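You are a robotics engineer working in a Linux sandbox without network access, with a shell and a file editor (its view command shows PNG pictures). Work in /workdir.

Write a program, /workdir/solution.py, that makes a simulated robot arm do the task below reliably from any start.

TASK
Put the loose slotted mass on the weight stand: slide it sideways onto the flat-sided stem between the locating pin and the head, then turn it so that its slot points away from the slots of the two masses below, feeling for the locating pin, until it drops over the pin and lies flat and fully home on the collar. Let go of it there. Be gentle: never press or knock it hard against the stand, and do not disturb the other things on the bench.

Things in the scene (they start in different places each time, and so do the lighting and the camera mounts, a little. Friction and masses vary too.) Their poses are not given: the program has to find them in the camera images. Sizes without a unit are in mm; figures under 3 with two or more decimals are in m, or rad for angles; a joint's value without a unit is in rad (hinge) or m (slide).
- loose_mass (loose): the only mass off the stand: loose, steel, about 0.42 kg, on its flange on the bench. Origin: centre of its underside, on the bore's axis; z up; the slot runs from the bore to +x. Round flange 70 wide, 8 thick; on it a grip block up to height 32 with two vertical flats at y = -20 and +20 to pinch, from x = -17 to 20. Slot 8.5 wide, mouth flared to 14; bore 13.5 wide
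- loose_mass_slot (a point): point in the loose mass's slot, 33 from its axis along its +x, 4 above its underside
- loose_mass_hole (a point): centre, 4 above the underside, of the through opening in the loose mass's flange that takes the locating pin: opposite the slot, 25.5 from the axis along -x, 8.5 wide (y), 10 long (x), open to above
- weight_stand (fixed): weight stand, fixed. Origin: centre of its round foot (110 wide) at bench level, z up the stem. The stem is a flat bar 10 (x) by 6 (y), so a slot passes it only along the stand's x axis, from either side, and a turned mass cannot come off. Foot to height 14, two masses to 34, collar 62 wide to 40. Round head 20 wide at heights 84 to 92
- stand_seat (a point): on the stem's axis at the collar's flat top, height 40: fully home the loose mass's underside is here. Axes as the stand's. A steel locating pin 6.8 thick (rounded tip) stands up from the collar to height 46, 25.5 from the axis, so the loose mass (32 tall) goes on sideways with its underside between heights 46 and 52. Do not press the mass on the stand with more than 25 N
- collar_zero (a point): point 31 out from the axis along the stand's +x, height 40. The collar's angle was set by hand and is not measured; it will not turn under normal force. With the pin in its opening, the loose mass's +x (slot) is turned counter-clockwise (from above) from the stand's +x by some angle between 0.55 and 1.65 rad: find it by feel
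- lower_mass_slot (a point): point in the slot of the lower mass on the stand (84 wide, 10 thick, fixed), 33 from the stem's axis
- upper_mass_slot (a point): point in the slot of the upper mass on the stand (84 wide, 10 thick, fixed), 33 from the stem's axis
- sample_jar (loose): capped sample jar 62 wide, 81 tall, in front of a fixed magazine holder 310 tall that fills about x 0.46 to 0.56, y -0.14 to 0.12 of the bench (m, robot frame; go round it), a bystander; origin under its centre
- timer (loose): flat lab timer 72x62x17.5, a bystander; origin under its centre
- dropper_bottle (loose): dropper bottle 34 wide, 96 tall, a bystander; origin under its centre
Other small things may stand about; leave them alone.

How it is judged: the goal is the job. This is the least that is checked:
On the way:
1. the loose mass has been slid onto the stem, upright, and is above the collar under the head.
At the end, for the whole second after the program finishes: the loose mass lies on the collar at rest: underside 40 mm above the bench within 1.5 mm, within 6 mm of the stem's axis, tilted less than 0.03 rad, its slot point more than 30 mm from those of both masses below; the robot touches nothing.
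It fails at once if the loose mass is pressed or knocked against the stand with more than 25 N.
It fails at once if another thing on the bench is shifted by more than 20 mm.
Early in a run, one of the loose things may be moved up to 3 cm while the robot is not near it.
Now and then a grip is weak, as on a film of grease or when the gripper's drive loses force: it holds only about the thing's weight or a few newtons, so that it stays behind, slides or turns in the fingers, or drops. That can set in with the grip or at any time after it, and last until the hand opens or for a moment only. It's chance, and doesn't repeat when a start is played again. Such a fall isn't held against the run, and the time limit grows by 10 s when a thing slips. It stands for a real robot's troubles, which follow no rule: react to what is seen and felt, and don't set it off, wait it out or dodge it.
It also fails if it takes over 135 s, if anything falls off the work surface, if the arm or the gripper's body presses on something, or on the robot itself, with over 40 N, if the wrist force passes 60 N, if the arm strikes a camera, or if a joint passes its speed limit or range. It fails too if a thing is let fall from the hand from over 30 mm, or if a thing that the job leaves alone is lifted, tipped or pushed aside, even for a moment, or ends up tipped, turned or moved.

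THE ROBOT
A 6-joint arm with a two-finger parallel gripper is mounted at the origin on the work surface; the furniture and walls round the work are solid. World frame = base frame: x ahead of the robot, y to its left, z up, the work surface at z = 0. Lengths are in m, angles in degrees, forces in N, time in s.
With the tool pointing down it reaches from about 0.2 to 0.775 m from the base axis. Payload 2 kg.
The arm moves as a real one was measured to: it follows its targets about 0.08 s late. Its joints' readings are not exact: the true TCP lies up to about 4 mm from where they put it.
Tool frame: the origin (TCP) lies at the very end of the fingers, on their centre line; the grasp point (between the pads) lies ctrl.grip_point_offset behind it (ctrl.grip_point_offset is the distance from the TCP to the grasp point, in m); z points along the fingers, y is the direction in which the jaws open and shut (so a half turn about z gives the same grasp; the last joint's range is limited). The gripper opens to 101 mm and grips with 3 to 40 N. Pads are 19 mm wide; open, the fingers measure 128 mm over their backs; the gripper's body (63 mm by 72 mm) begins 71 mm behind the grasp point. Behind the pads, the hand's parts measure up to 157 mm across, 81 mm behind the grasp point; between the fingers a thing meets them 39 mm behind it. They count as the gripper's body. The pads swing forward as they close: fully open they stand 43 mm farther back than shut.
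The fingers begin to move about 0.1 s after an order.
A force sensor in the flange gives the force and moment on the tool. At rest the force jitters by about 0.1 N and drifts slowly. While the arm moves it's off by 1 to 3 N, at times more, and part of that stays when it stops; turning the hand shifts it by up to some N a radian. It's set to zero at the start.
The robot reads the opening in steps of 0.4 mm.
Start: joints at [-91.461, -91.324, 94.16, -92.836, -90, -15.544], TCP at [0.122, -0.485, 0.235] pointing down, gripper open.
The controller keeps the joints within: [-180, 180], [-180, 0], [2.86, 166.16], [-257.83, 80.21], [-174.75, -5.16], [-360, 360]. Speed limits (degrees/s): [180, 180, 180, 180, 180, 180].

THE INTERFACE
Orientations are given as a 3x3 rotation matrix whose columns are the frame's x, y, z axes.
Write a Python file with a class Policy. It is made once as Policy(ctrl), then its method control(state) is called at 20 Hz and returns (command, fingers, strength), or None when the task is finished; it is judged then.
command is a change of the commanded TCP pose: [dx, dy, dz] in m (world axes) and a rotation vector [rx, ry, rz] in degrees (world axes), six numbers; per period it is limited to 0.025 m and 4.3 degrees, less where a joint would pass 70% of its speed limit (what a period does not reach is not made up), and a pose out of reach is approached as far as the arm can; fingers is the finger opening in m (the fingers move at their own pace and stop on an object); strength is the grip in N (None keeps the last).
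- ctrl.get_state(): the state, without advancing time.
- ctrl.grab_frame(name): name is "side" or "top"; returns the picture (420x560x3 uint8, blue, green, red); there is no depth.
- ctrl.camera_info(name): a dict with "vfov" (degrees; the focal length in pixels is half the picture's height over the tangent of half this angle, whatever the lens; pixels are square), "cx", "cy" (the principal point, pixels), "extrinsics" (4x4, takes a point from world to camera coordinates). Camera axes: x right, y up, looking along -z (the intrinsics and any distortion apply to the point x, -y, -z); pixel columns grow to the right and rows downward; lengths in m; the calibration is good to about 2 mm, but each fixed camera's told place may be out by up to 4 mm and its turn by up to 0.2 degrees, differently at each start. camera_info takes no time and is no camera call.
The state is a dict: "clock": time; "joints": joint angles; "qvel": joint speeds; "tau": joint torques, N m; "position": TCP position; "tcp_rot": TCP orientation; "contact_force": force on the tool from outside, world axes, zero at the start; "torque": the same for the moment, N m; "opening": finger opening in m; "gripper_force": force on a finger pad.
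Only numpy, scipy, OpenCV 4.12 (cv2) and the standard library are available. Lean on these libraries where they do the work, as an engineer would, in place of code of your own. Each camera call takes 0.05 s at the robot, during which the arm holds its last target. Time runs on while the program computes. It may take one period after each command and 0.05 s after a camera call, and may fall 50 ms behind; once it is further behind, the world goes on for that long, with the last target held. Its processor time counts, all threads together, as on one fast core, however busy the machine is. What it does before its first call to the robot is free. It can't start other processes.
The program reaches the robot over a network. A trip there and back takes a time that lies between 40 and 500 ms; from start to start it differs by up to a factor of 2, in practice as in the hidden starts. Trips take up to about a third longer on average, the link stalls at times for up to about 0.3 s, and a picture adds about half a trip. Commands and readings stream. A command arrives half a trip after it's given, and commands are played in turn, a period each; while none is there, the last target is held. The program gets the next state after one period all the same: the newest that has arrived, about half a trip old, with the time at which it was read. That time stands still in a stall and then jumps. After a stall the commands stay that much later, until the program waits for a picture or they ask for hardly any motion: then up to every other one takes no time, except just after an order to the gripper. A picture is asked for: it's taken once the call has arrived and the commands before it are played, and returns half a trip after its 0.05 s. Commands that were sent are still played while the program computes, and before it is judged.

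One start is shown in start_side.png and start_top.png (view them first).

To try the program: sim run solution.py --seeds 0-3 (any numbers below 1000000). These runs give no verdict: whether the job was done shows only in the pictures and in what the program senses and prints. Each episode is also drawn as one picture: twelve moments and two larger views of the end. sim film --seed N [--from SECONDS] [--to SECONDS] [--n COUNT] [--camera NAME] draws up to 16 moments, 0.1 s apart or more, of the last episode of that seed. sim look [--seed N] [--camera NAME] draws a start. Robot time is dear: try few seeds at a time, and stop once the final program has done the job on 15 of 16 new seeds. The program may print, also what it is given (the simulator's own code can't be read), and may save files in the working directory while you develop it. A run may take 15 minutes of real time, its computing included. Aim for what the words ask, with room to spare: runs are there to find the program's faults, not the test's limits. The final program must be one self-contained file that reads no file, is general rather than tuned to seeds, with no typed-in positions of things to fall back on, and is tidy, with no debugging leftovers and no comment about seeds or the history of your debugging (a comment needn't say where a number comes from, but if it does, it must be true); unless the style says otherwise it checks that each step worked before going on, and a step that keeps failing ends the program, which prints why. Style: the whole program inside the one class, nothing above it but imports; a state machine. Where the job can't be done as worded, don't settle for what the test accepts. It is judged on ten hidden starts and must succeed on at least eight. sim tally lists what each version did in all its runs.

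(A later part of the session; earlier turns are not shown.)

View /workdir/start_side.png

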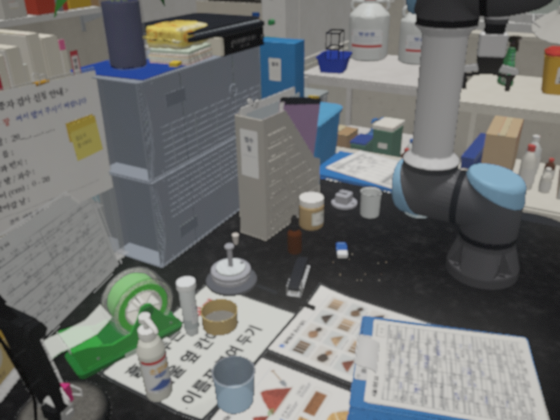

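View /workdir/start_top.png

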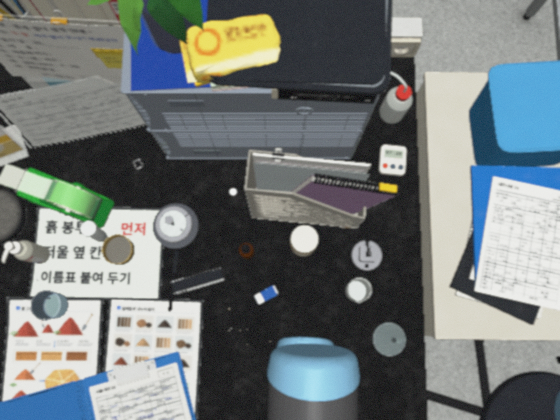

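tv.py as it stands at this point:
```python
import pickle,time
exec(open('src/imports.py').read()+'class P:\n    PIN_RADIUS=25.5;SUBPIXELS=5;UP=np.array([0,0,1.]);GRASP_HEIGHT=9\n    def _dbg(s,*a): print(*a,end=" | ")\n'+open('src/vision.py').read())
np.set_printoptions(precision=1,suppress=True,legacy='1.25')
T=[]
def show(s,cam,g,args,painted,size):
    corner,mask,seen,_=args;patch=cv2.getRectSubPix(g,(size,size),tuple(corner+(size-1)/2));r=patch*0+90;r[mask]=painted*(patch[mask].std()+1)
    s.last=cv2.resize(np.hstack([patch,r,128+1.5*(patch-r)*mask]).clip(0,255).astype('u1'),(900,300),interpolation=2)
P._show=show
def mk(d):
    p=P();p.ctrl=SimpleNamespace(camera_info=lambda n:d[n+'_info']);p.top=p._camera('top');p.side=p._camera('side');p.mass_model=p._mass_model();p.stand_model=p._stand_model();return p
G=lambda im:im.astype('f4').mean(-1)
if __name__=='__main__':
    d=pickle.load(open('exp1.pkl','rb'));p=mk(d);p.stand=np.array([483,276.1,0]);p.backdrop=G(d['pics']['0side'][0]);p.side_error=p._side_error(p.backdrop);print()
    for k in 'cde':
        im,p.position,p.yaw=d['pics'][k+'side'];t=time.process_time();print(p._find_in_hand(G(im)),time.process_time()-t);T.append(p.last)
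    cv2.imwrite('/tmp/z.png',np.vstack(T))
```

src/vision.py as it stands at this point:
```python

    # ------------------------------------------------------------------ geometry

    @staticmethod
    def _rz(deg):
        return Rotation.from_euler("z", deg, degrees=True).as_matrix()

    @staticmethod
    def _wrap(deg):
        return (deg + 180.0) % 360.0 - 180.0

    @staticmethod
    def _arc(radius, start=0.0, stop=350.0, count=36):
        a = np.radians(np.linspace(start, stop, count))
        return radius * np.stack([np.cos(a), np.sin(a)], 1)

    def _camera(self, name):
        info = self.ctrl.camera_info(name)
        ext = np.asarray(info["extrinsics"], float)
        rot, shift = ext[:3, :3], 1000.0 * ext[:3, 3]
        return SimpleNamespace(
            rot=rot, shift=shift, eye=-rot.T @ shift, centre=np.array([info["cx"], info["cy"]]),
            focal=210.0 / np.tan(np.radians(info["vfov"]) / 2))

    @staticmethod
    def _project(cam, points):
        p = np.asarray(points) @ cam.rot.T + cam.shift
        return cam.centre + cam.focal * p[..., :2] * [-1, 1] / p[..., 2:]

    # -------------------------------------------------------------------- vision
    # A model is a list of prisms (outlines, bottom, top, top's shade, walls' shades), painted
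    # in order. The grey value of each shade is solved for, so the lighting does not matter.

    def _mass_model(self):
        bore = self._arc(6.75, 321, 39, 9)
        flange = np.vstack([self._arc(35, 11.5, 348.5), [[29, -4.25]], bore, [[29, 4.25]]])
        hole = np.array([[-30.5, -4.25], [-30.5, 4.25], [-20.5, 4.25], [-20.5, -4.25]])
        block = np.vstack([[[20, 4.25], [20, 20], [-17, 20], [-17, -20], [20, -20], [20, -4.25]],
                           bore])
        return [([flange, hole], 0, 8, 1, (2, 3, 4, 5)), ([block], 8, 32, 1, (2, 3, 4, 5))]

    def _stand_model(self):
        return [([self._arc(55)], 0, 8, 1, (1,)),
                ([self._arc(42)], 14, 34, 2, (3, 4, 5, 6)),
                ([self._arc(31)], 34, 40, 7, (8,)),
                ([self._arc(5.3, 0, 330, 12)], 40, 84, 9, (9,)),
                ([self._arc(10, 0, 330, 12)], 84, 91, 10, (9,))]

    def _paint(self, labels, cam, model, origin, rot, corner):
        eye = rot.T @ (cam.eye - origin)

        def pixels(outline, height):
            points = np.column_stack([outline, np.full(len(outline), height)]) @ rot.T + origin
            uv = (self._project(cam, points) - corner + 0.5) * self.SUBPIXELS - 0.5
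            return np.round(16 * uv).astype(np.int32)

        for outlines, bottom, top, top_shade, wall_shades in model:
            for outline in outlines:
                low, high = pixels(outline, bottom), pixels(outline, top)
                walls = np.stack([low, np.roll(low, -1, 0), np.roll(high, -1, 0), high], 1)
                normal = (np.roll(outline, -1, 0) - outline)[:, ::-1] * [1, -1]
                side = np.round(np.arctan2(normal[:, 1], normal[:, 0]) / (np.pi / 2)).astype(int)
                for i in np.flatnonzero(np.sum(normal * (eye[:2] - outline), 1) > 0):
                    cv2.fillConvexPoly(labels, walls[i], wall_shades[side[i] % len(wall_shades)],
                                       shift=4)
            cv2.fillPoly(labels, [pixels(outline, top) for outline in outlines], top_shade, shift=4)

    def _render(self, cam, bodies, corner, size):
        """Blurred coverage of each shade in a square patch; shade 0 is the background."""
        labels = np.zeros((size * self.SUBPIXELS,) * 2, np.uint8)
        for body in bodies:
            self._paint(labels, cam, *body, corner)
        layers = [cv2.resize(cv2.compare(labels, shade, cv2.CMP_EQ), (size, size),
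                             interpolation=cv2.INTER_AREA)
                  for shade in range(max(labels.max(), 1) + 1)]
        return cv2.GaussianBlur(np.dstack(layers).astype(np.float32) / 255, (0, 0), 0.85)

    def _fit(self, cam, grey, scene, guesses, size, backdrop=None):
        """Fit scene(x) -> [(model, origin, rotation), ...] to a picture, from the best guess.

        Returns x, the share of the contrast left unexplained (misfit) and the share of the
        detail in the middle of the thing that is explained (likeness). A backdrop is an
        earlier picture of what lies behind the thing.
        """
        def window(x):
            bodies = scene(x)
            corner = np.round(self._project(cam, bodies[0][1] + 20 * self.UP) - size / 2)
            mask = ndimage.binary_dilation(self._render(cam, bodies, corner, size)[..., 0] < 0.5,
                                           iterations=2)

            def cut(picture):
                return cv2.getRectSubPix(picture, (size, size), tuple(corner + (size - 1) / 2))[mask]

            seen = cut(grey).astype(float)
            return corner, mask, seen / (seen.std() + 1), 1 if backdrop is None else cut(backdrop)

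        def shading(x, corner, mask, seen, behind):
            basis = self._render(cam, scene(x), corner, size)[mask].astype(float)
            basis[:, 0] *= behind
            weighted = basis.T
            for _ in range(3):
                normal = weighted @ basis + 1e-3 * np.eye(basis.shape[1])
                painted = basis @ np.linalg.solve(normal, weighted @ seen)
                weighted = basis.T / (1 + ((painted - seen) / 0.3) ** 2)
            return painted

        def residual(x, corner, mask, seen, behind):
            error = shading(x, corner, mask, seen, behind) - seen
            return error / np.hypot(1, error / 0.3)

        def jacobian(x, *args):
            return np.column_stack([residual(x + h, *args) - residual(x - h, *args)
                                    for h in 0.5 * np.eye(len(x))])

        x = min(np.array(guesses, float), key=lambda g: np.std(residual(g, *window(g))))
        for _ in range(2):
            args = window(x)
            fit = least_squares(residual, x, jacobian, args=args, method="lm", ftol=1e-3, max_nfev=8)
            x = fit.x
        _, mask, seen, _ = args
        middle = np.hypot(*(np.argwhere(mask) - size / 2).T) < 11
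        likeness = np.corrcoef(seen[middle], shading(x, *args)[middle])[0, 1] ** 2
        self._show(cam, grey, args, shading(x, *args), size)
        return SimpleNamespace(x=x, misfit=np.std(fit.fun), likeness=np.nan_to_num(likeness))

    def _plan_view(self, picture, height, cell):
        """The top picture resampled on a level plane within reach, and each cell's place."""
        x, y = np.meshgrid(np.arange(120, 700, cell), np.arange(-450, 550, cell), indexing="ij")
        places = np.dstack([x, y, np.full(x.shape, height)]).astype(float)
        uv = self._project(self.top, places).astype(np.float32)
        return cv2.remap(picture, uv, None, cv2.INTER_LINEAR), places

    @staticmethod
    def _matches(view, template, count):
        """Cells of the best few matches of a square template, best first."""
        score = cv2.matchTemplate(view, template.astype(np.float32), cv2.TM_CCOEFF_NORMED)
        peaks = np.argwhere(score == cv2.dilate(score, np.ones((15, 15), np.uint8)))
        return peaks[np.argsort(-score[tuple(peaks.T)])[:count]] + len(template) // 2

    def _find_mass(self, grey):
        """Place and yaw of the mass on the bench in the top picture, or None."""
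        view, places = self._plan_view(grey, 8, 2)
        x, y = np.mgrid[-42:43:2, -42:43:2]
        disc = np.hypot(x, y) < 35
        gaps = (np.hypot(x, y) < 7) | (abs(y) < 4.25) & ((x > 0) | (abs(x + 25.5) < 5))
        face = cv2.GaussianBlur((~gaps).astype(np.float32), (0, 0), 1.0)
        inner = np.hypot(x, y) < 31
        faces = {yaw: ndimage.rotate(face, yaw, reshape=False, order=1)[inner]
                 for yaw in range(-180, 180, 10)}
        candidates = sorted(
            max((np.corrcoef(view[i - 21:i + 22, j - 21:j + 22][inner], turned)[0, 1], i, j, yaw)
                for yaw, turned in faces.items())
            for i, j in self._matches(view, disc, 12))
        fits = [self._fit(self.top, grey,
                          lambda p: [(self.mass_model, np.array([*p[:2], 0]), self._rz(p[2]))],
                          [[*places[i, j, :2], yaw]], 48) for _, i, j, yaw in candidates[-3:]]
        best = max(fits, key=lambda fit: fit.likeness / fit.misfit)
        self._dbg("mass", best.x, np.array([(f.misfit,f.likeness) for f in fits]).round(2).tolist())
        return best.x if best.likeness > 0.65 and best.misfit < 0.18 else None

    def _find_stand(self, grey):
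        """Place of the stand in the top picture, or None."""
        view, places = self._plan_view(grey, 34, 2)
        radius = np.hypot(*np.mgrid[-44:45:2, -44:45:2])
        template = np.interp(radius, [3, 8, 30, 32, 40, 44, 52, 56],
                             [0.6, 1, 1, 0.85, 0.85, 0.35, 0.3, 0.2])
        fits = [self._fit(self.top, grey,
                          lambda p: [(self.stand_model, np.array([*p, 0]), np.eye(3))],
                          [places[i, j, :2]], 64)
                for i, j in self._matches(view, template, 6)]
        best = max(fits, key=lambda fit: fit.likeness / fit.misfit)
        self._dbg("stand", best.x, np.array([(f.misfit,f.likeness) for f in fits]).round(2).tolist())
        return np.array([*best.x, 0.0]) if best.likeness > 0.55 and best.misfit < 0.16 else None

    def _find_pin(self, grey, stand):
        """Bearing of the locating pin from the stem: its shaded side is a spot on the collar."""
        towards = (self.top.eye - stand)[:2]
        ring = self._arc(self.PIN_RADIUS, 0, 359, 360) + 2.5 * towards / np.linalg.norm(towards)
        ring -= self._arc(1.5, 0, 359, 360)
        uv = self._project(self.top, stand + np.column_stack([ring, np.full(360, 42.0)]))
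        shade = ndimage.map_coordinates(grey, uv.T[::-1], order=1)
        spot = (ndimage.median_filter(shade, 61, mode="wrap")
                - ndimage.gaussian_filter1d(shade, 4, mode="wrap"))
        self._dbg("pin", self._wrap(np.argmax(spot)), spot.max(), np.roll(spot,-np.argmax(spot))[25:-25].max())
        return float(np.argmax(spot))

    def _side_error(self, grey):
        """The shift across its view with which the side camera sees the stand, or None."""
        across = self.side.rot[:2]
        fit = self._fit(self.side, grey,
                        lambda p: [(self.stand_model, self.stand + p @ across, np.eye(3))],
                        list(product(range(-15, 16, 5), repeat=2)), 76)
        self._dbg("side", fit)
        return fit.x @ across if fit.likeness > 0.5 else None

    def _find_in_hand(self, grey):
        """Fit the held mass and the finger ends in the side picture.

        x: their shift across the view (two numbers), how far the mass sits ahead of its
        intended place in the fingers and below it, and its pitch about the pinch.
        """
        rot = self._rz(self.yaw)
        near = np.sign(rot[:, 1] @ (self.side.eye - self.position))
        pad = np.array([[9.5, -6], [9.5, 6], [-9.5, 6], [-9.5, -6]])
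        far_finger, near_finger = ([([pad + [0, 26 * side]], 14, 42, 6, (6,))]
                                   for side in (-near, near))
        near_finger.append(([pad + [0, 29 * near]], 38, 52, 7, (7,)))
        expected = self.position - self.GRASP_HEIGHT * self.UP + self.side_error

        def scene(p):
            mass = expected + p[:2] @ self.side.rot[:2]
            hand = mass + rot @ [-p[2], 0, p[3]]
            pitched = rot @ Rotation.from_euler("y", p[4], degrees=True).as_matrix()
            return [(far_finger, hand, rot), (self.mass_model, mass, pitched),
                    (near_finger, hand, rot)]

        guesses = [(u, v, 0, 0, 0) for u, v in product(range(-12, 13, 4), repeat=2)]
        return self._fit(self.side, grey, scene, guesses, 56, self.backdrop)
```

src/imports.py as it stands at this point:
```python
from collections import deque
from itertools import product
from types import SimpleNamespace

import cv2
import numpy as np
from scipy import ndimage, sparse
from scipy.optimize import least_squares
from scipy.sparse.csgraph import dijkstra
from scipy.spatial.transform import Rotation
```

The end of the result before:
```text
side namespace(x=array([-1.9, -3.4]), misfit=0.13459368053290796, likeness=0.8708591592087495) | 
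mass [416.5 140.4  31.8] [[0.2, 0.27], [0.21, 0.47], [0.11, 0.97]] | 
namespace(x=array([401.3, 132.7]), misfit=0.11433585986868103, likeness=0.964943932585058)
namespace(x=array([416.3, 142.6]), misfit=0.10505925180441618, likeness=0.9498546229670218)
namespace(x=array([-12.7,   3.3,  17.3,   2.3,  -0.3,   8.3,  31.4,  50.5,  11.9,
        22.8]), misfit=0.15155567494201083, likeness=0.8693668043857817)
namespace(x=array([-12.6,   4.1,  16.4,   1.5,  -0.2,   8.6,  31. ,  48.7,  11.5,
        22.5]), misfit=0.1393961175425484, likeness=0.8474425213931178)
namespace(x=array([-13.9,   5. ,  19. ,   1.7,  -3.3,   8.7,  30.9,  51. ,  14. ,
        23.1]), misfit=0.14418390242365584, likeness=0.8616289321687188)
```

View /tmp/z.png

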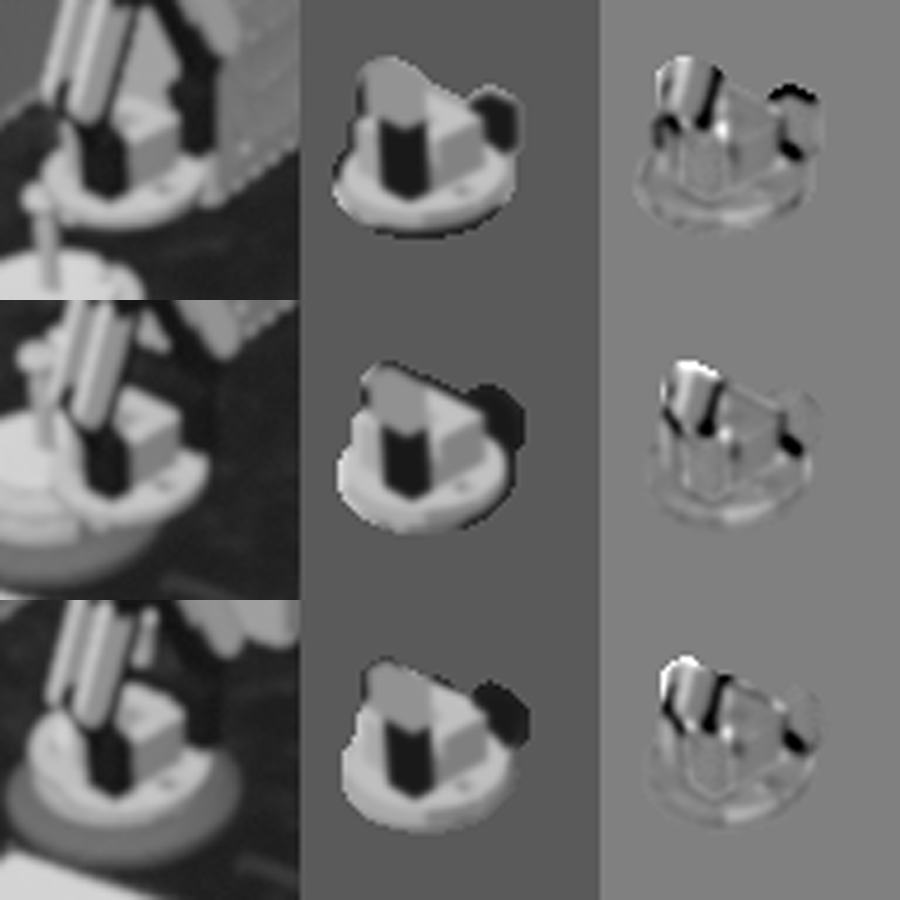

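```bash
cd /workdir; python3 - <<'E'
s=open('src/vision.py').read()
a=s.index('        pad = np.array([[9.5');b=s.index('        expected = self.position')
s=s[:a]+'''        square = np.array([[1, -1], [1, 1], [-1, 1], [-1, -1]])
        far_finger = [([square * [8.5, 5.5] - [0, 25.5 * near]], 15.5, 36, 6, (6,))]
        near_finger = [([square * [8.5, 5.5] + [0, 25.5 * near]], 15.5, 51, 6, (6,)),
                       ([square * [11.7, 5.7] + [0, 28.3 * near]], 51, 66, 7, (7,))]
'''+s[b:]
s=s.replace('''        guesses = [(u, v, 0, 0, 0) for u, v in product(range(-12, 13, 4), repeat=2)]
        return self._fit(self.side, grey, scene, guesses, 56, self.backdrop)
''','''        guesses = [(u, v, 0, 0, 0) for u, v in product(range(-12, 13, 4), repeat=2)]
        rough = self._fit(self.side, grey, scene, guesses, 64, self.backdrop).x
        guesses = [rough + [0, 0, *step] for step in product((-5, 0, 5), (-5, 0, 5), (-8, 0, 8))]
        return self._fit(self.side, grey, scene, guesses, 64, self.backdrop)

    def _find_on_stand(self, grey, yaw):
        """Fit the released mass in the side picture.

        x: its shift across the view, and its tilt (about 6 degrees if propped on the pin).
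        """
        foot = self.stand + self.side_error
        stem, head = self.stand_model[-2:]
        above_mass = [(stem[0], 73, *stem[2:]), head]

        def scene(p):
            height = self.SEAT + 31 * np.sin(np.radians(p[1]))
            rot = self._rz(yaw) @ Rotation.from_euler("y", p[1], degrees=True).as_matrix()
            return [(self.mass_model, foot + p[0] * self.side.rot[0] + height * self.UP, rot),
                    (above_mass, foot, np.eye(3))]

        return self._fit(self.side, grey, scene, [(0, 0), (0, 3), (0, 6)], 56, self.backdrop)
''')
s=s.replace("bodies[0][1] + 20","bodies[len(bodies) // 3][1] + 20")
s=s.replace('''            corner = np.round(self._project(cam, bodies[len(bodies) // 3][1] + 20 * self.UP) - size / 2)
''','''            origin = next((b[1] for b in bodies if b[0] is self.mass_model), bodies[0][1])
            corner = np.round(self._project(cam, origin + 20 * self.UP) - size / 2)
''')
s+='''
    def _map_bench(self, picture):
        """Distance from each 10 mm cell of the bench to the nearest thing other than the mass."""
        view, places = self._plan_view(cv2.GaussianBlur(picture, (0, 0), 1.0), 10, 2.5)
        lab = cv2.cvtColor(view, cv2.COLOR_BGR2Lab).astype(float)
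        from_mass = np.linalg.norm(places[..., :2] - self.mass[:2], axis=2)
        bench = np.median(lab[(from_mass > 42) & (from_mass < 70)], axis=0)
        things = (np.linalg.norm((lab - bench) * [1, 4, 4], axis=2) > 30) & (from_mass > 44)
        clearance = 2.5 * ndimage.distance_transform_edt(~ndimage.binary_opening(things, iterations=2))
        self.cells, self.clearance = places[::4, ::4, :2], clearance[::4, ::4]
'''
s=s.replace("np.arange(120, 700, cell), np.arange(-450, 550, cell)","np.arange(120, 700, cell), np.arange(-500, 550, cell)")
open('src/vision.py','w').write(s)
s=open('src/motion.py').read()
s=s[:s.index('    def _grey')]+'''    def _near_holder(self):
        """Bench cells over which the hand would come too close to the magazine holder."""
        low, high = self.HOLDER
        return np.linalg.norm(self.cells - np.clip(self.cells, low, high), axis=2) < 85

    def _route(self, goal, loaded):
        """A way at travel height round the holder; with the mass, over bare bench if possible."""
        cost = 1.0 + 30 * self._near_holder() + 100 * (np.linalg.norm(self.cells, axis=2) < 270)
        if loaded:
            cost += 40 * np.clip(1 - self.clearance / 55, 0, 1) ** 2
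        index = np.arange(cost.size).reshape(cost.shape)
        pairs = [(index[1:], index[:-1]), (index[:, 1:], index[:, :-1]),
                 (index[1:, 1:], index[:-1, :-1]), (index[1:, :-1], index[:-1, 1:])]
        a, b = (np.concatenate([pair[k].ravel() for pair in pairs]) for k in (0, 1))
        cells = self.cells.reshape(-1, 2)
        weight = np.linalg.norm(cells[a] - cells[b], axis=1) * (cost.flat[a] + cost.flat[b])
        first, last = (np.argmin(np.linalg.norm(cells - p[:2], axis=1)) for p in (self.target, goal))
        _, onward = dijkstra(sparse.csr_matrix((weight, (a, b)), shape=(cost.size,) * 2),
                             directed=False, indices=last, return_predecessors=True)
        way = [first]
        while way[-1] != last:
            way.append(onward[way[-1]])
        points = np.vstack([[self.target[:2]] * 8, cells[way], [goal[:2]] * 8])
        points = ndimage.gaussian_filter1d(points, 1.8, axis=0, mode="nearest")
        return np.column_stack([points, np.linspace(self.target[2], self.TRAVEL, len(points))])

    def _rise(self):
        if self.target[2] < self.TRAVEL - 1:
            yield from self._glide([*self.target[:2], self.TRAVEL], speed=160)

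    def _while_held(self, motion):
        """Run a motion, cutting it short if the mass leaves the fingers."""
        for _ in motion:
            yield
            if not self._held():
                break

    def _held(self):
        return 35 < self.opening < 43

    def _work_fingers(self, opening, speed):
        """Move the fingers at a given pace and wait until they are seen to have stopped."""
        while self.fingers != opening:
            step = speed * self.PERIOD
            self.fingers = float(np.clip(opening, self.fingers - step, self.fingers + step))
            yield
        start = self.clock
        while self.clock < start + 0.9:
            yield

    def _grey(self, name):
        return self.ctrl.grab_frame(name).astype(np.float32).mean(axis=2)

    # --------------------------------------------------------------------- touch
    # Readings arrive late, so near the stand the target is never let get more than a short
    # lead ahead of the last position read. That bounds the force however slow the link is.

    def _tare(self):
        """Zero the wrench and note the arm's sag, at rest."""
        start = self.clock
        while self.clock < start + 0.3:
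            yield
        self.zero = np.mean(self.wrenches, axis=0)
        self.sag = self.target - self.position

    def _feel(self, samples=3):
        """Force on the mass (along its slot, across it, up) and the moment about its axis.

        The level forces are taken from the wrist's moments, which are far less noisy.
        """
        _, _, up, mx, my, mz = np.mean(list(self.wrenches)[-samples:], axis=0) - self.zero
        force = self._rz(self.seen_yaw).T @ [-my / self.LEVER, mx / self.LEVER, up]
        return force, mz - self.ahead * force[1]

    def _advance(self, direction, lead, speed):
        room = lead - (self.target - self.position - self.sag) @ direction
        self.target = self.target + direction * np.clip(room, -0.2, speed * self.PERIOD)

    def _give_way(self, axis, force, threshold, margin):
        """Back off along one axis of the mass until just clear of what pushes on it."""
        if abs(force[axis]) > threshold:
            away = np.sign(force[axis]) * self._rz(self.yaw)[:, axis]
            depth = (self.position + self.sag - self.target) @ away + abs(force[axis]) / 25
            self.target = self.target + away * np.clip(depth + margin, 0, 0.2)

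    def _spin(self, degrees):
        """Turn the hand about the mass's axis."""
        centre = self.target + self.ahead * self._rz(self.yaw)[:, 0]
        self.yaw += degrees
        self.target = centre - self.ahead * self._rz(self.yaw)[:, 0]

    def _touch_down(self, lowest, lead, on_stem=False):
        """Lower the mass until it bears on something: the height of its underside, or None."""
        start = self.clock
        while self._height() > lowest and self.clock < start + 20:
            force, _ = self._feel()
            if force[2] > 1.7:
                return self._height()
            if on_stem:
                self._give_way(0, force, 0.6, 0.15)
                self._give_way(1, force, 0.6, 0.15)
            self._advance(-self.UP, lead, 2.5 * lead)
            yield
        return None

    def _height(self):
        return self.position[2] + self.sag[2] - self.floor

    def _gap(self):
        """How far the mass's axis is short of the stem's, along the slot."""
        return (self.axis - self.position - self.sag) @ self._rz(self.yaw)[:, 0] - self.ahead

    def _beside_stem(self, gap, height, yaw):
        """The TCP target that holds the mass short of the stem, its slot facing it."""
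        return self.axis - (gap + self.ahead) * self._rz(yaw)[:, 0] + (height + self.floor) * self.UP

    def _place_axis(self, shift, ray):
        """Work out the stem's axis in the arm's own coordinates from the side view."""
        shift = shift + ray * (self.GRASP_HEIGHT - self.floor - shift[2]) / ray[2]
        self.axis = (self.stand + self.ahead * self._rz(self.yaw)[:, 0] - shift) * [1, 1, 0]
'''
open('src/motion.py','w').write(s)
s=open('src/imports.py').read().replace("import deque","import Counter, deque")
open('src/imports.py','w').write(s)
E
cat > src/head.py <<'E'
class Policy:
    """Puts the slotted mass on the weight stand.

    A state machine: each state is a generator that yields once per control period and returns
    the name of the next state. Units are mm, degrees, N, N mm and s. The hand always points
    down, and its yaw is the direction of the held mass's slot.
    """

    PERIOD = 0.05
    UP = np.array([0.0, 0.0, 1.0])
    HOLDER = ((460, -140), (560, 120))  # the magazine holder's footprint, as the task gives it
    SEAT, PIN_TIP, SLIDE_HEIGHT = 40.0, 46.0, 49.0  # heights of the mass's underside
    PIN_RADIUS = 25.5
    MIDDLE_TURN = 63.0  # middle of the range of turns from the stem's flats to the seated slot
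    GRASP_HEIGHT = 9.0  # TCP above the mass's underside
    TRAVEL = 130.0  # TCP height at which the mass clears the small things on the bench
    LEVER = 315.0  # from the force sensor to the mass
    OPEN, LET_GO, SHUT = 68.0, 56.0, 28.0  # finger openings
    SUBPIXELS = 5
    TRIES = 3

    def __init__(self, ctrl):
        self.ctrl = ctrl
        self.top, self.side = self._camera("top"), self._camera("side")
        self.mass_model, self.stand_model = self._mass_model(), self._stand_model()
        self.states = {
            "survey": self._survey, "locate": self._locate, "grasp": self._grasp,
            "carry": self._carry, "inspect": self._inspect, "gauge": self._gauge,
            "slide": self._slide, "realign": self._realign, "turn": self._turn,
            "seek_pin": self._seek_pin, "release": self._release, "verify": self._verify,
            "withdraw": self._withdraw, "set_down": self._set_down, "dropped": self._dropped,
            "coax": self._coax}
        self.state, self.activity = "survey", self._survey()
        self.failures = Counter()

        # Latest readings
        self.reading = self.position = self.seen_yaw = self.opening = None
        self.clock, self.fresh = -1.0, False
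        self.wrenches = deque(maxlen=8)
        self.zero, self.sag = np.zeros(6), np.zeros(3)

        # Orders to the robot
        self.target = self.yaw = self.home = None
        self.fingers, self.strength = self.OPEN, 40.0

        # What has been seen
        self.mass = self.stand = self.seat_yaw = None
        self.backdrop = self.side_error = self.in_hand = None
        self.cells = self.clearance = None

        # What has been felt
        self.axis = None  # the stem's axis in the arm's coordinates
        self.floor = self.GRASP_HEIGHT  # TCP height that puts the underside at bench level
        self.ahead = 0.0  # the mass's axis ahead of the TCP
        self.entry_yaw = self.block = self.left_yaw = None
        self.jammed_yaws = []

    def control(self, state):
        self._read(state)
        if self.target is None:
            self.home = self.target = self.position
            self.yaw = self.seen_yaw
        target, yaw = self.target, self.yaw
        while self.state != "end":
            try:
                next(self.activity)
            except StopIteration as finished:
                self.state = finished.value
                self._dbg("->", self.state)
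                if self.state != "end":
                    self.activity = self.states[self.state]()
            else:
                command = [*(self.target - target) / 1000, 0.0, 0.0, self.yaw - yaw]
                return command, self.fingers / 1000, self.strength
        return None

    def _read(self, state):
        self.reading, self.fresh, self.clock = state, state["clock"] > self.clock, state["clock"]
        self.position = 1000 * np.asarray(state["position"])
        self.opening = 1000 * state["opening"]
        self.seen_yaw = np.degrees(np.arctan2(state["tcp_rot"][1][0], state["tcp_rot"][0][0]))
        if self.fresh:
            self.wrenches.append(np.r_[state["contact_force"], 1000 * np.asarray(state["torque"])])

    def _retry(self, trouble, remedy):
        """The state that remedies a trouble, or the end if the trouble keeps coming back."""
        self.failures[trouble] += 1
        if self.failures[trouble] > self.TRIES:
            print(f"Giving up at {self.clock:.1f} s: {trouble}, {self.failures[trouble]} times.")
            return "end"
        print(f"{self.clock:.1f} s: {trouble}; next: {remedy}.")
        return remedy

    # -------------------------------------------------------------------- states

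    def _survey(self):
        """Find the stand, its pin and the mass while the arm is out of the way."""
        yield
        picture = self.ctrl.grab_frame("top")
        grey = picture.astype(np.float32).mean(axis=2)
        self.mass, self.stand = self._find_mass(grey), self._find_stand(grey)
        if self.mass is None or self.stand is None:
            return self._retry("the top camera does not show both the mass and the stand", "survey")
        self.backdrop = self._grey("side")
        self.side_error = self._side_error(self.backdrop)
        if self.side_error is None:
            return self._retry("the side camera does not show the stand", "survey")
        self._map_bench(picture)
        self.seat_yaw = self._wrap(self._find_pin(grey, self.stand) + 180)
        self.entry_yaw = self.seat_yaw - self.MIDDLE_TURN
        return "locate"

    def _locate(self):
        """Look at the mass again from close by, as it may have moved."""
        radius = np.clip(np.linalg.norm(self.mass[:2]) - 20, 290, 375)
        bearing = np.arctan2(self.mass[1], self.mass[0]) - 125 / radius
        for lookout in (radius * np.array([np.cos(bearing), np.sin(bearing)]), self.home):
            yield from self._rise()
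            route = self._route(lookout, loaded=False)
            if lookout is self.home:
                route[:, 2] = np.minimum(self.TRAVEL + 8 * np.arange(len(route)), self.home[2])
            yield from self._move(route, self._wrap(self.mass[2]), speed=380)
            picture = self.ctrl.grab_frame("top")
            mass = self._find_mass(picture.astype(np.float32).mean(axis=2))
            if mass is not None:
                self.mass = mass
                return "grasp"
        return self._retry("the mass is not seen lying flat on the bench", "locate")

    def _grasp(self):
        """Pinch the block's flats."""
        x, y, yaw = self.mass
        self.fingers, self.strength = self.OPEN, 40.0
        yield from self._glide([x, y, self.TRAVEL], self._wrap(yaw))
        yield from self._move([x, y, 28], speed=150)
        unloaded = self.wrenches[-1][2]
        for _ in self._move([x, y, self.GRASP_HEIGHT], speed=35):
            if self.wrenches[-1][2] > unloaded + 7:
                return self._retry("the fingers met something on the way down", "locate")
            yield
        yield from self._work_fingers(self.SHUT, 60)
        if not self._held():
            yield from self._work_fingers(self.OPEN, 200)
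            return self._retry("the fingers did not close on the flats", "locate")
        return "carry"

    def _carry(self):
        """Lift the mass and bring it in front of the stand."""
        self.axis, self.floor, self.ahead = self.stand, self.GRASP_HEIGHT, 0.0
        yield from self._while_held(self._rise())
        if self._held():
            route = self._route(self._beside_stem(80, 0, self.entry_yaw), loaded=True)
            yield from self._while_held(self._glide(route, self.entry_yaw, speed=220, accel=350))
        return "inspect" if self._held() else "dropped"

    def _inspect(self):
        """See where the mass is relative to the stand, and whether it sits true in the fingers."""
        place = self._beside_stem(80, 62, self.entry_yaw)
        yield from self._while_held(self._move(place, self.entry_yaw, speed=120))
        if not self._held():
            return "dropped"
        fit = self._find_in_hand(self._grey("side"))
        self._dbg("in hand", fit)
        ahead, below, pitch = fit.x[2:]
        self.in_hand = SimpleNamespace(shift=fit.x[:2] @ self.side.rot[:2], below=below,
                                       pitch=pitch, ray=self.position - self.side.eye)
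        if fit.likeness < 0.6 or abs(pitch) > 3 or below > 7 or abs(ahead) > 12:
            return self._retry("the mass does not sit true in the fingers", "set_down")
        if self.reading["gripper_force"] < 20:
            return self._retry("the grip is weak", "set_down")
        self.ahead = ahead
        return "gauge"

    def _gauge(self):
        """Touch the collar's edge with the flange to learn the exact height."""
        self.floor = self.GRASP_HEIGHT + max(self.in_hand.below, 0)
        self._place_axis(self.in_hand.shift, self.in_hand.ray)
        yield from self._glide(self._beside_stem(51, self.SEAT + 12, self.yaw), speed=80)
        yield from self._move(self._beside_stem(51, self.SEAT + 3.5, self.yaw), speed=25)
        yield from self._tare()
        height = yield from self._touch_down(self.SEAT - 10, 0.55)
        if not self._held():
            return "dropped"
        if height is None:
            return self._retry("the collar is not felt", "withdraw")
        self.floor += height - self.SEAT
        self._place_axis(self.in_hand.shift, self.in_hand.ray)
        self._dbg("floor", self.floor, "axis", self.axis - self.stand)
        yield from self._glide(self._beside_stem(51, self.SLIDE_HEIGHT, self.yaw), speed=40)
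        return "slide"

    def _slide(self):
        """Slide the slot over the stem, giving way to it, until the back of the bore is felt."""
        yield from self._move(self._beside_stem(43, self.SLIDE_HEIGHT, self.entry_yaw),
                              self.entry_yaw, speed=30)
        yield from self._tare()
        forward, across, _ = self._rz(self.yaw).T
        best_gap, progress_time = self._gap(), self.clock
        while self._held():
            (force, _), gap = self._feel(), self._gap()
            self.axis = self.axis + across * ((self.target - self.axis) @ across)
            if gap < 3.5 and force[0] < -1.8 and abs(force[1]) < -force[0]:
                self._dbg("bore", gap, force, self.axis - self.stand)
                self.axis = self.axis - forward * (gap + 1.3)
                yield from self._move(self._beside_stem(0, self._height(), self.yaw), speed=15)
                return "turn"
            if gap < -9 or abs(self._height() - self.SLIDE_HEIGHT) > 3.5:
                return self._retry("the mass shifted in the fingers on the stem", "withdraw")
            if gap < best_gap - 0.4:
                best_gap, progress_time = gap, self.clock
            if self.clock > progress_time + 2.0:
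                force, moment = self._feel(8)
                self.block = SimpleNamespace(gap=gap, moment=moment - gap * force[1])
                self._dbg("block", self.block, force)
                return "realign"
            if gap < 35.5 or abs(force[1]) > -0.8 * force[0]:
                self._give_way(1, force, 0.5, 0.35)
            self._give_way(2, force, 2.0 + 0.6 * np.hypot(*force[:2]), 0.4)
            free_lead = 2.0 if 4 < gap < 22 else 1.3
            self._advance(forward, np.interp(-force[0], [1, 3], [free_lead, 0.6]), 5)
            yield
        return "dropped"

    def _realign(self):
        """Back out of a blocked slide and try further over, or at another angle."""
        yield from self._glide(self._beside_stem(43, self._height(), self.yaw), speed=15)
        side = np.sign(self.block.moment)
        if self.block.gap > 35.5:
            trouble = "the stem missed the slot's mouth"
            self.axis = self.axis + 3.5 * side * self._rz(self.yaw)[:, 1]
        else:
            trouble = "the stem's flats jam in the slot"
            self.jammed_yaws.append(self.yaw)
            yaws = self.seat_yaw - self.MIDDLE_TURN + np.array([-32, -19, 0, 19, 32])
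            untried = [yaw for yaw in yaws if np.abs(yaw - self.jammed_yaws).min() > 3]
            self.entry_yaw = min(untried, key=lambda yaw: abs(yaw - self.yaw - 6 * side))
        return self._retry(trouble, "withdraw" if self.failures[trouble] == 1 else "slide")

    def _turn(self):
        """Turn the mass on the stem, clear of the pin, until its opening is a little short of it."""
        start, rate = self.clock, 0.0
        while self.yaw < self.seat_yaw - 14:
            force, moment = self._feel()
            if not self._held() or self.clock > start + 20:
                return "release"
            if moment < -130:
                yield from self._glide(self._beside_stem(0, self._height(), self.entry_yaw),
                                       self.entry_yaw)
                return self._retry("the mass will not turn on the stem", "withdraw")
            self._give_way(0, force, 0.6, 0.3)
            self._give_way(1, force, 0.6, 0.3)
            rate = min(rate + 0.6, np.interp(np.hypot(*force[:2]), [1, 5], [13, 0]))
            self._spin(rate * self.PERIOD)
            yield
        yield from self._settle()
        return "seek_pin"

    def _seek_pin(self):
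        """Rest the flange lightly on the pin, and turn on until it sinks over it to the collar."""
        force, moment = self._feel(6)
        self.zero[[2, 5]] += np.clip([force[2], moment], [-1.5, -25], [1.5, 25])
        tip = yield from self._touch_down(self.SEAT - 3, 0.45, on_stem=True)
        self._dbg("tip", tip)
        start, sense = self.clock, 1.0
        while tip is not None and self._held() and self.clock < start + 22:
            force, moment = self._feel(4)
            depth, bearing = tip - self._height(), force[2] > 1.3
            if force[2] > 2 and (depth > 5.2 or self._height() < self.SEAT + 0.4):
                break
            if abs(moment) > 150 or abs(self.yaw - self.seat_yaw) > 20 or depth > 9:
                break
            if depth > 0.6 and abs(moment) > 25:
                sense = np.sign(moment)
                rate = 1.5
            elif sense > 0 and depth < 2.5 and self.yaw < self.seat_yaw - 0.5:
                rate = 5.0
            else:
                rate = 2.5 if bearing and depth < 2.5 else 0.0
            self._spin(sense * rate * self.PERIOD)
            for axis in (0, 1):
                self._give_way(axis, force, 0.7 + 0.6 * max(force[2], 0), 0.1)
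            self._advance(-self.UP, np.interp(force[2], [0.7, 2.2], [0.5, 0.14]), 1.2)
            yield
        self._dbg("sunk", self._height(), self.yaw - self.seat_yaw, self._feel())
        return "release"

    def _release(self):
        """Let go and lift the hand straight off the stand."""
        self.target = self.position + self.sag
        self.axis = (self.target + self.ahead * self._rz(self.yaw)[:, 0]) * [1, 1, 0]
        self.left_yaw = self.yaw
        self.fingers = max(self.fingers, self.opening - 4)
        yield from self._work_fingers(self.LET_GO, 30)
        if self.opening < self.LET_GO - 4:
            return self._retry("the fingers do not open", "release")
        yield from self._move([*self.target[:2], self.TRAVEL + 30], speed=150)
        return "verify"

    def _verify(self):
        """Check in the side picture that the mass lies flat on the collar."""
        yield
        fit = self._find_on_stand(self._grey("side"), self.left_yaw)
        self._dbg("on stand", fit)
        if fit.likeness < 0.6:
            return self._retry("the mass is not seen on the stand", "locate")
        if fit.x[1] > 2.8:
            return self._retry("the mass still rests on the pin", "coax")
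        print(f"Done at {self.clock:.1f} s: the mass lies flat on the collar.")
        return "end"

    # ----------------------------------------------------------- recovery states

    def _withdraw(self):
        """Draw the mass straight back from the stem."""
        yield from self._while_held(self._glide(
            self._beside_stem(60, max(self._height(), self.SLIDE_HEIGHT - 1), self.yaw), speed=30))
        return "inspect" if self._held() else "dropped"

    def _set_down(self):
        """Stand the mass on a bare piece of bench, to grip it afresh."""
        radius = np.linalg.norm(self.cells, axis=2)
        usable = ~self._near_holder() & (radius > 330) & (self.cells[..., 0] < self.stand[0])
        merit = (np.minimum(self.clearance, 55)
                 - 0.03 * np.linalg.norm(self.cells - self.target[:2], axis=2))
        spot = self.cells[usable][np.argmax(merit[usable])]
        self._dbg("spot", spot, merit[usable].max())
        overhang = np.clip(self.in_hand.below, 0, 15) + 0.6 * min(abs(self.in_hand.pitch), 30)
        self.floor = self.GRASP_HEIGHT
        yield from self._rise()
        yield from self._glide(self._route(spot, loaded=True), speed=200, accel=350)
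        yield from self._move([*spot, self.floor + overhang + 5], speed=120)
        self.mass = np.array([*spot, self.yaw])
        if self._held():
            yield from self._tare()
            yield from self._touch_down(-2, 1.5)
        yield from self._work_fingers(self.OPEN, 60)
        return "locate"

    def _dropped(self):
        self.mass = np.array([*self.position[:2], self.yaw])
        yield from self._work_fingers(self.OPEN, 200)
        return self._retry("the mass slipped out of the fingers", "locate")

    def _coax(self):
        """Push the mass round between loose fingers, so that its own weight finds the pin."""
        sense = 1.0 if self.left_yaw < self.seat_yaw else -1.0
        self.ahead, self.floor, self.strength = 0.0, self.GRASP_HEIGHT, 3.0
        yield from self._move(self._beside_stem(0, self.SEAT + 7, self.yaw), speed=80)
        yield from self._tare()
        yield from self._work_fingers(43.0, 20)
        start = self.clock
        while sense * (self.yaw - self.seat_yaw) < 30 and self.clock < start + 15:
            force, moment = self._feel(4)
            if -sense * moment > 110:
                break
            self._give_way(1, force, 2.5, 0.1)
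            self._spin(sense * 7 * self.PERIOD)
            yield
        self._dbg("coaxed", self.yaw - self.seat_yaw, self._feel())
        yield from self._glide(self.target, self.yaw - 12 * sense)
        return "release"
E
cat > src/dev.py <<'E'


import pickle
_Base=Policy
class _Rec:
    def __init__(s,c,o): s.c=c;s.o=o;s.pics=[]
    def camera_info(s,n): return s.c.camera_info(n)
    def grab_frame(s,n):
        im=s.c.grab_frame(n);s.pics.append((s.o.state,n,im,s.o.position.copy(),s.o.yaw));return im
class Policy(_Base):
    def __init__(s,c):
        super().__init__(_Rec(c,s));s.log=[];np.set_printoptions(precision=2,suppress=True,legacy='1.25')
    def _dbg(s,*a): print(round(s.clock,1),*a)
    def _show(s,*a): pass
    def control(s,st):
        r=super().control(st)
        f,m=s._feel(1)
        rel=s._rz(s.entry_yaw).T@(s.position-s.stand)-[0,0,9] if s.entry_yaw is not None else np.zeros(3)
        s.log.append(dict(st,target=s.target.copy(),yaw=s.yaw,tag=s.state,seen_yaw=s.seen_yaw,w=np.r_[f,m],rel=rel))
        if r is None or (s.clock>131 and len(s.log)%60==0):
            pickle.dump(dict(log=s.log,pics=s.ctrl.pics,stand=s.stand,seat=s.seat_yaw,top_info=s.ctrl.camera_info('top'),side_info=s.ctrl.camera_info('side')),open('log.pkl','wb'))
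        return r
E
cat > build.sh <<'E'
cd /workdir
cat src/imports.py src/head.py src/motion.py src/vision.py > /tmp/full.py
cat /tmp/full.py src/dev.py > dev.py
grep -v 'self\._dbg(\|self\._show(' /tmp/full.py > solution.py
E
cat > go.sh <<'E'
cd /workdir; mkdir -p logs; P=${P:-dev.py}
for s in "$@"; do rm -f log.pkl; sim run $P --seeds $s | sed -E 's/([0-9]\.[0-9]{2})[0-9]+/\1/g; s/namespace//' | awk '/ -> /{printf "%s>%s ",$1,$3;next}{print}' | grep -v '^1 run' | tee logs/$s.txt; [ -f log.pkl ] && mv log.pkl logs/$s.pkl; done
E
sh build.sh; sh go.sh 2; python3 plot.py logs/2.pkl 20 200
```

View /tmp/p.png

```text
seed 2: ran (60.82 s, 2.88 s of it while the program computed)
  peaks (forces smoothed over 0.04 s; joint_speed as a share of its limit): {'wrist_N': 10.91, 'joint_speed': 0.39}
  printed:
    0.0 mass [401.83 130.18  31.91] [[0.2, 0.28], [0.21, 0.45], [0.11, 0.97]]
    0.0 stand [482.95 276.11] [[0.09, 0.87], [0.17, 0.24], [0.15, 0.38], [0.2, 0.06], [0.13, 0.02], [0.14, 0.12]]
    0.0 side (x=array([-1.99, -3.34]), misfit=0.13, likeness=0.86)
    0.0 pin -132.0 32.68 5.39
0.0>locate     6.1 mass [416.55 140.44  31.79] [[0.2, 0.28], [0.21, 0.45], [0.11, 0.97]]
6.1>grasp 12.8>carry 15.6>inspect     17.1 in hand (x=array([ 0.09, -2.24, -2.89, -1.55, -1.15]), misfit=0.14, likeness=0.94)
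17.1>gauge     22.7 floor 10.18 axis [-1.56 -1.17  0.  ]
23.1>slide     38.9 bore -1.69 [-2.77 -0.35  1.05] [-1.56 -1.17  0.  ]
39.6>turn 44.6>seek_pin     48.2 tip 45.83
    55.3 sunk 40.04 -0.32 (array([-1.54,  0.61,  3.63]), -3.49)
55.3>release 58.7>verify     58.8 on stand (x=array([-0.91, -1.58]), misfit=0.14, likeness=0.83)
    Done at 58.8 s: the mass lies flat on the collar.
58.8>end seed 2 drawn, picture: /workdir/pics/film_15_2.png
```

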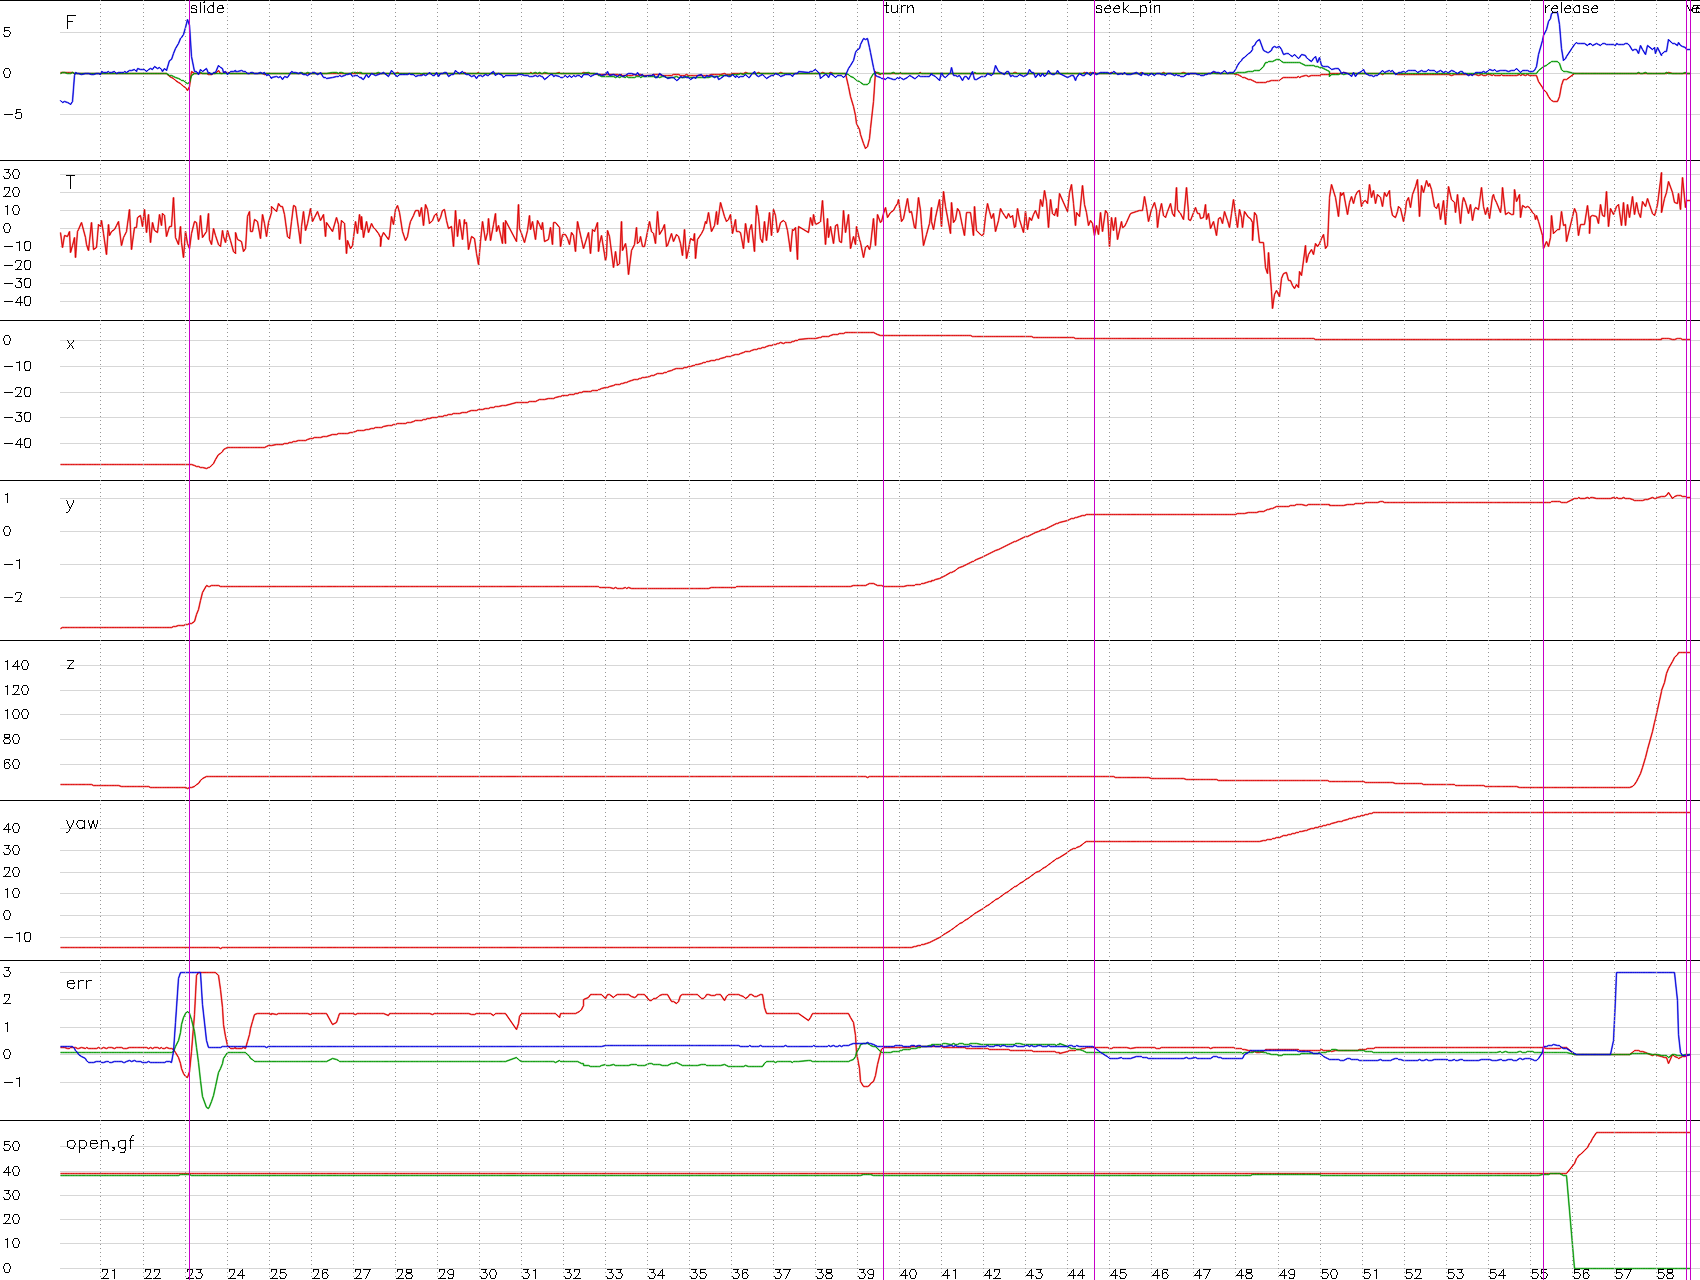

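```bash
cd /workdir; sed -i 's/free_lead = 2.0 if 4 < gap < 22 else 1.3/free_lead = np.interp(gap, [1, 5, 21, 23], [0.9, 1.8, 1.8, 1.2])/' src/head.py; sh build.sh; sh go.sh 0 6 11 1
```

```text
seed 0: ran (111.1 s, 2.88 s of it while the program computed)
  peaks (forces smoothed over 0.04 s; joint_speed as a share of its limit): {'wrist_N': 12.99, 'joint_speed': 0.25}
  printed:
    0.0 mass [ 387.87 -166.09   22.6 ] [[0.19, 0.25], [0.21, 0.47], [0.12, 0.92]]
    0.0 stand [523.74 271.99] [[0.07, 0.85], [0.16, 0.53], [0.16, 0.32], [0.2, 0.04], [0.14, 0.14], [0.15, 0.15]]
    0.0 side (x=array([ 3.03, -6.88]), misfit=0.12, likeness=0.95)
    0.0 pin -108.0 28.32 4.94
0.0>locate     6.2 mass [ 390.66 -183.17   24.4 ] [[0.19, 0.25], [0.21, 0.47], [0.11, 0.94]]
6.2>grasp 13.5>carry 18.3>inspect     19.8 in hand (x=array([ 0.82, -1.93, -2.44, -0.23,  0.25]), misfit=0.15, likeness=0.94)
19.8>gauge     26.1 floor 10.94 axis [-1.49 -0.44  0.  ]
26.5>slide     51.6 block (gap=14.07, moment=-28.39) [-4.64  0.01  0.92]
51.6>realign     54.7 s: the stem's flats jam in the slot; next: slide.
54.7>slide     78.7 bore -2.03 [-2.07 -0.12  1.45] [-1.42 -0.85  0.  ]
79.8>turn 86.5>seek_pin     91.2 tip 45.77
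    104.8 sunk 40.11 2.78 (array([-1.12,  1.05,  2.84]), -22.93)
104.8>release 108.6>verify     108.6 on stand (x=array([ 1.27, -1.31]), misfit=0.16, likeness=0.91)
    Done at 108.6 s: the mass lies flat on the collar.
108.6>end seed 0 drawn, picture: /workdir/pics/film_16_0.png
seed 6: ran (96.27 s, 2.99 s of it while the program computed)
  peaks (forces smoothed over 0.04 s; joint_speed as a share of its limit): {'wrist_N': 12.81, 'joint_speed': 0.23}
  printed:
    0.0 mass [ 400.15 -160.61  -30.54] [[0.2, 0.32], [0.22, 0.22], [0.11, 0.96]]
    0.0 stand [508.32 277.91] [[0.07, 0.88], [0.15, 0.44], [0.19, 0.1], [0.15, 0.34], [0.12, 0.02], [0.14, 0.1]]
    0.0 side (x=array([-1.29,  2.36]), misfit=0.12, likeness=0.95)
    0.0 pin -148.0 26.00 6.22
0.0>locate     5.3 mass [ 400.1  -160.62  -30.73] [[0.2, 0.3], [0.21, 0.42], [0.11, 0.97]]
5.3>grasp     13.6 s: the fingers did not close on the flats; next: locate.
13.6>locate     16.8 mass [ 423.34 -171.68  -27.93] [[0.2, 0.33], [0.21, 0.32], [0.12, 0.94]]
16.8>grasp 24.0>carry 29.3>inspect     30.8 in hand (x=array([ 2.15, -1.54,  0.31, -2.01, -1.03]), misfit=0.14, likeness=0.93)
30.8>gauge     37.2 floor 10.18 axis [2.64 0.11 0.  ]
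37.6>slide     50.2 block (gap=28.97, moment=22.49) [-3.81  1.14 -0.49]
50.2>realign     51.7 s: the stem's flats jam in the slot; next: slide.
51.7>slide     71.7 bore -1.48 [-1.82 -0.36  1.23] [ 2.51 -0.49  0.  ]
72.5>turn 76.1>seek_pin     79.9 tip 45.99
    90.4 sunk 40.34 -6.84 (array([-0.6 , -1.98,  2.16]), 17.77)
90.4>release 94.0>verify     94.0 on stand (x=array([-0.2 , -0.08]), misfit=0.16, likeness=0.92)
    Done at 94.0 s: the mass lies flat on the collar.
94.0>end seed 6 drawn, picture: /workdir/pics/film_17_6.png
seed 11: ran (80.23 s, 2.85 s of it while the program computed)
  peaks (forces smoothed over 0.04 s; joint_speed as a share of its limit): {'wrist_N': 12.9, 'joint_speed': 0.25}
  printed:
    0.0 mass [ 383.69 -202.41   11.3 ] [[0.2, 0.3], [0.2, 0.12], [0.11, 0.94]]
    0.0 stand [459.01 289.35] [[0.11, 0.88], [0.17, 0.19], [0.19, 0.07], [0.15, 0.23], [0.13, 0.01], [0.14, 0.08]]
    0.0 side (x=array([-11.16,   4.07]), misfit=0.15, likeness=0.79)
    0.0 pin -122.0 23.80 3.08
0.0>locate     6.0 mass [ 375.21 -176.93   11.16] [[0.19, 0.37], [0.2, 0.25], [0.1, 0.95]]
6.0>grasp 13.8>carry 18.5>inspect     20.3 in hand (x=array([ 2.28, -0.57,  6.65, -1.05,  0.19]), misfit=0.14, likeness=0.92)
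20.3>gauge     27.0 floor 10.68 axis [7.68 2.02 0.  ]
27.4>slide     53.1 bore -2.57 [-2.17 -0.26  0.55] [7.58 0.85 0.  ]
54.1>turn 59.2>seek_pin     64.5 tip 45.68
    73.9 sunk 40.02 -0.32 (array([-0.8 ,  0.36,  2.42]), -12.45)
73.9>release 77.5>verify     77.5 on stand (x=array([0.33, 0.37]), misfit=0.16, likeness=0.66)
    Done at 77.5 s: the mass lies flat on the collar.
77.5>end seed 11 drawn, picture: /workdir/pics/film_18_11.png
seed 1: ran (78.61 s, 2.84 s of it while the program computed)
  peaks (forces smoothed over 0.04 s; joint_speed as a share of its limit): {'wrist_N': 14.39, 'joint_speed': 0.22}
  printed:
    0.0 mass [ 394.15 -186.83  -26.31] [[0.17, 0.31], [0.23, 0.33], [0.11, 0.94]]
    0.0 stand [503.96 330.53] [[0.1, 0.86], [0.16, 0.06], [0.2, 0.03], [0.15, 0.28], [0.13, 0.02], [0.21, 0.01]]
    0.0 side (x=array([2.05, 3.89]), misfit=0.17, likeness=0.93)
    0.0 pin -102.0 27.86 8.92
0.0>locate     5.7 mass [ 417.18 -196.87  -25.66] [[0.17, 0.3], [0.23, 0.57], [0.11, 0.94]]
5.7>grasp 13.2>carry 18.5>inspect     20.2 in hand (x=array([-5.08, -3.52,  6.16, -0.82, -0.33]), misfit=0.14, likeness=0.84)
20.2>gauge     27.0 floor 10.46 axis [ 3.68 -4.37  0.  ]
27.4>slide     52.4 bore -2.62 [-2.07 -0.17  1.42] [ 3.68 -4.37  0.  ]
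53.4>turn 58.6>seek_pin     63.1 tip 46.06
    72.5 sunk 40.35 -0.39 (array([-0.54,  0.76,  2.77]), -35.48)
72.5>release 76.0>verify     76.1 on stand (x=array([ 0.04, -1.08]), misfit=0.14, likeness=0.93)
    Done at 76.1 s: the mass lies flat on the collar.
76.1>end seed 1 drawn, picture: /workdir/pics/film_19_1.png
```

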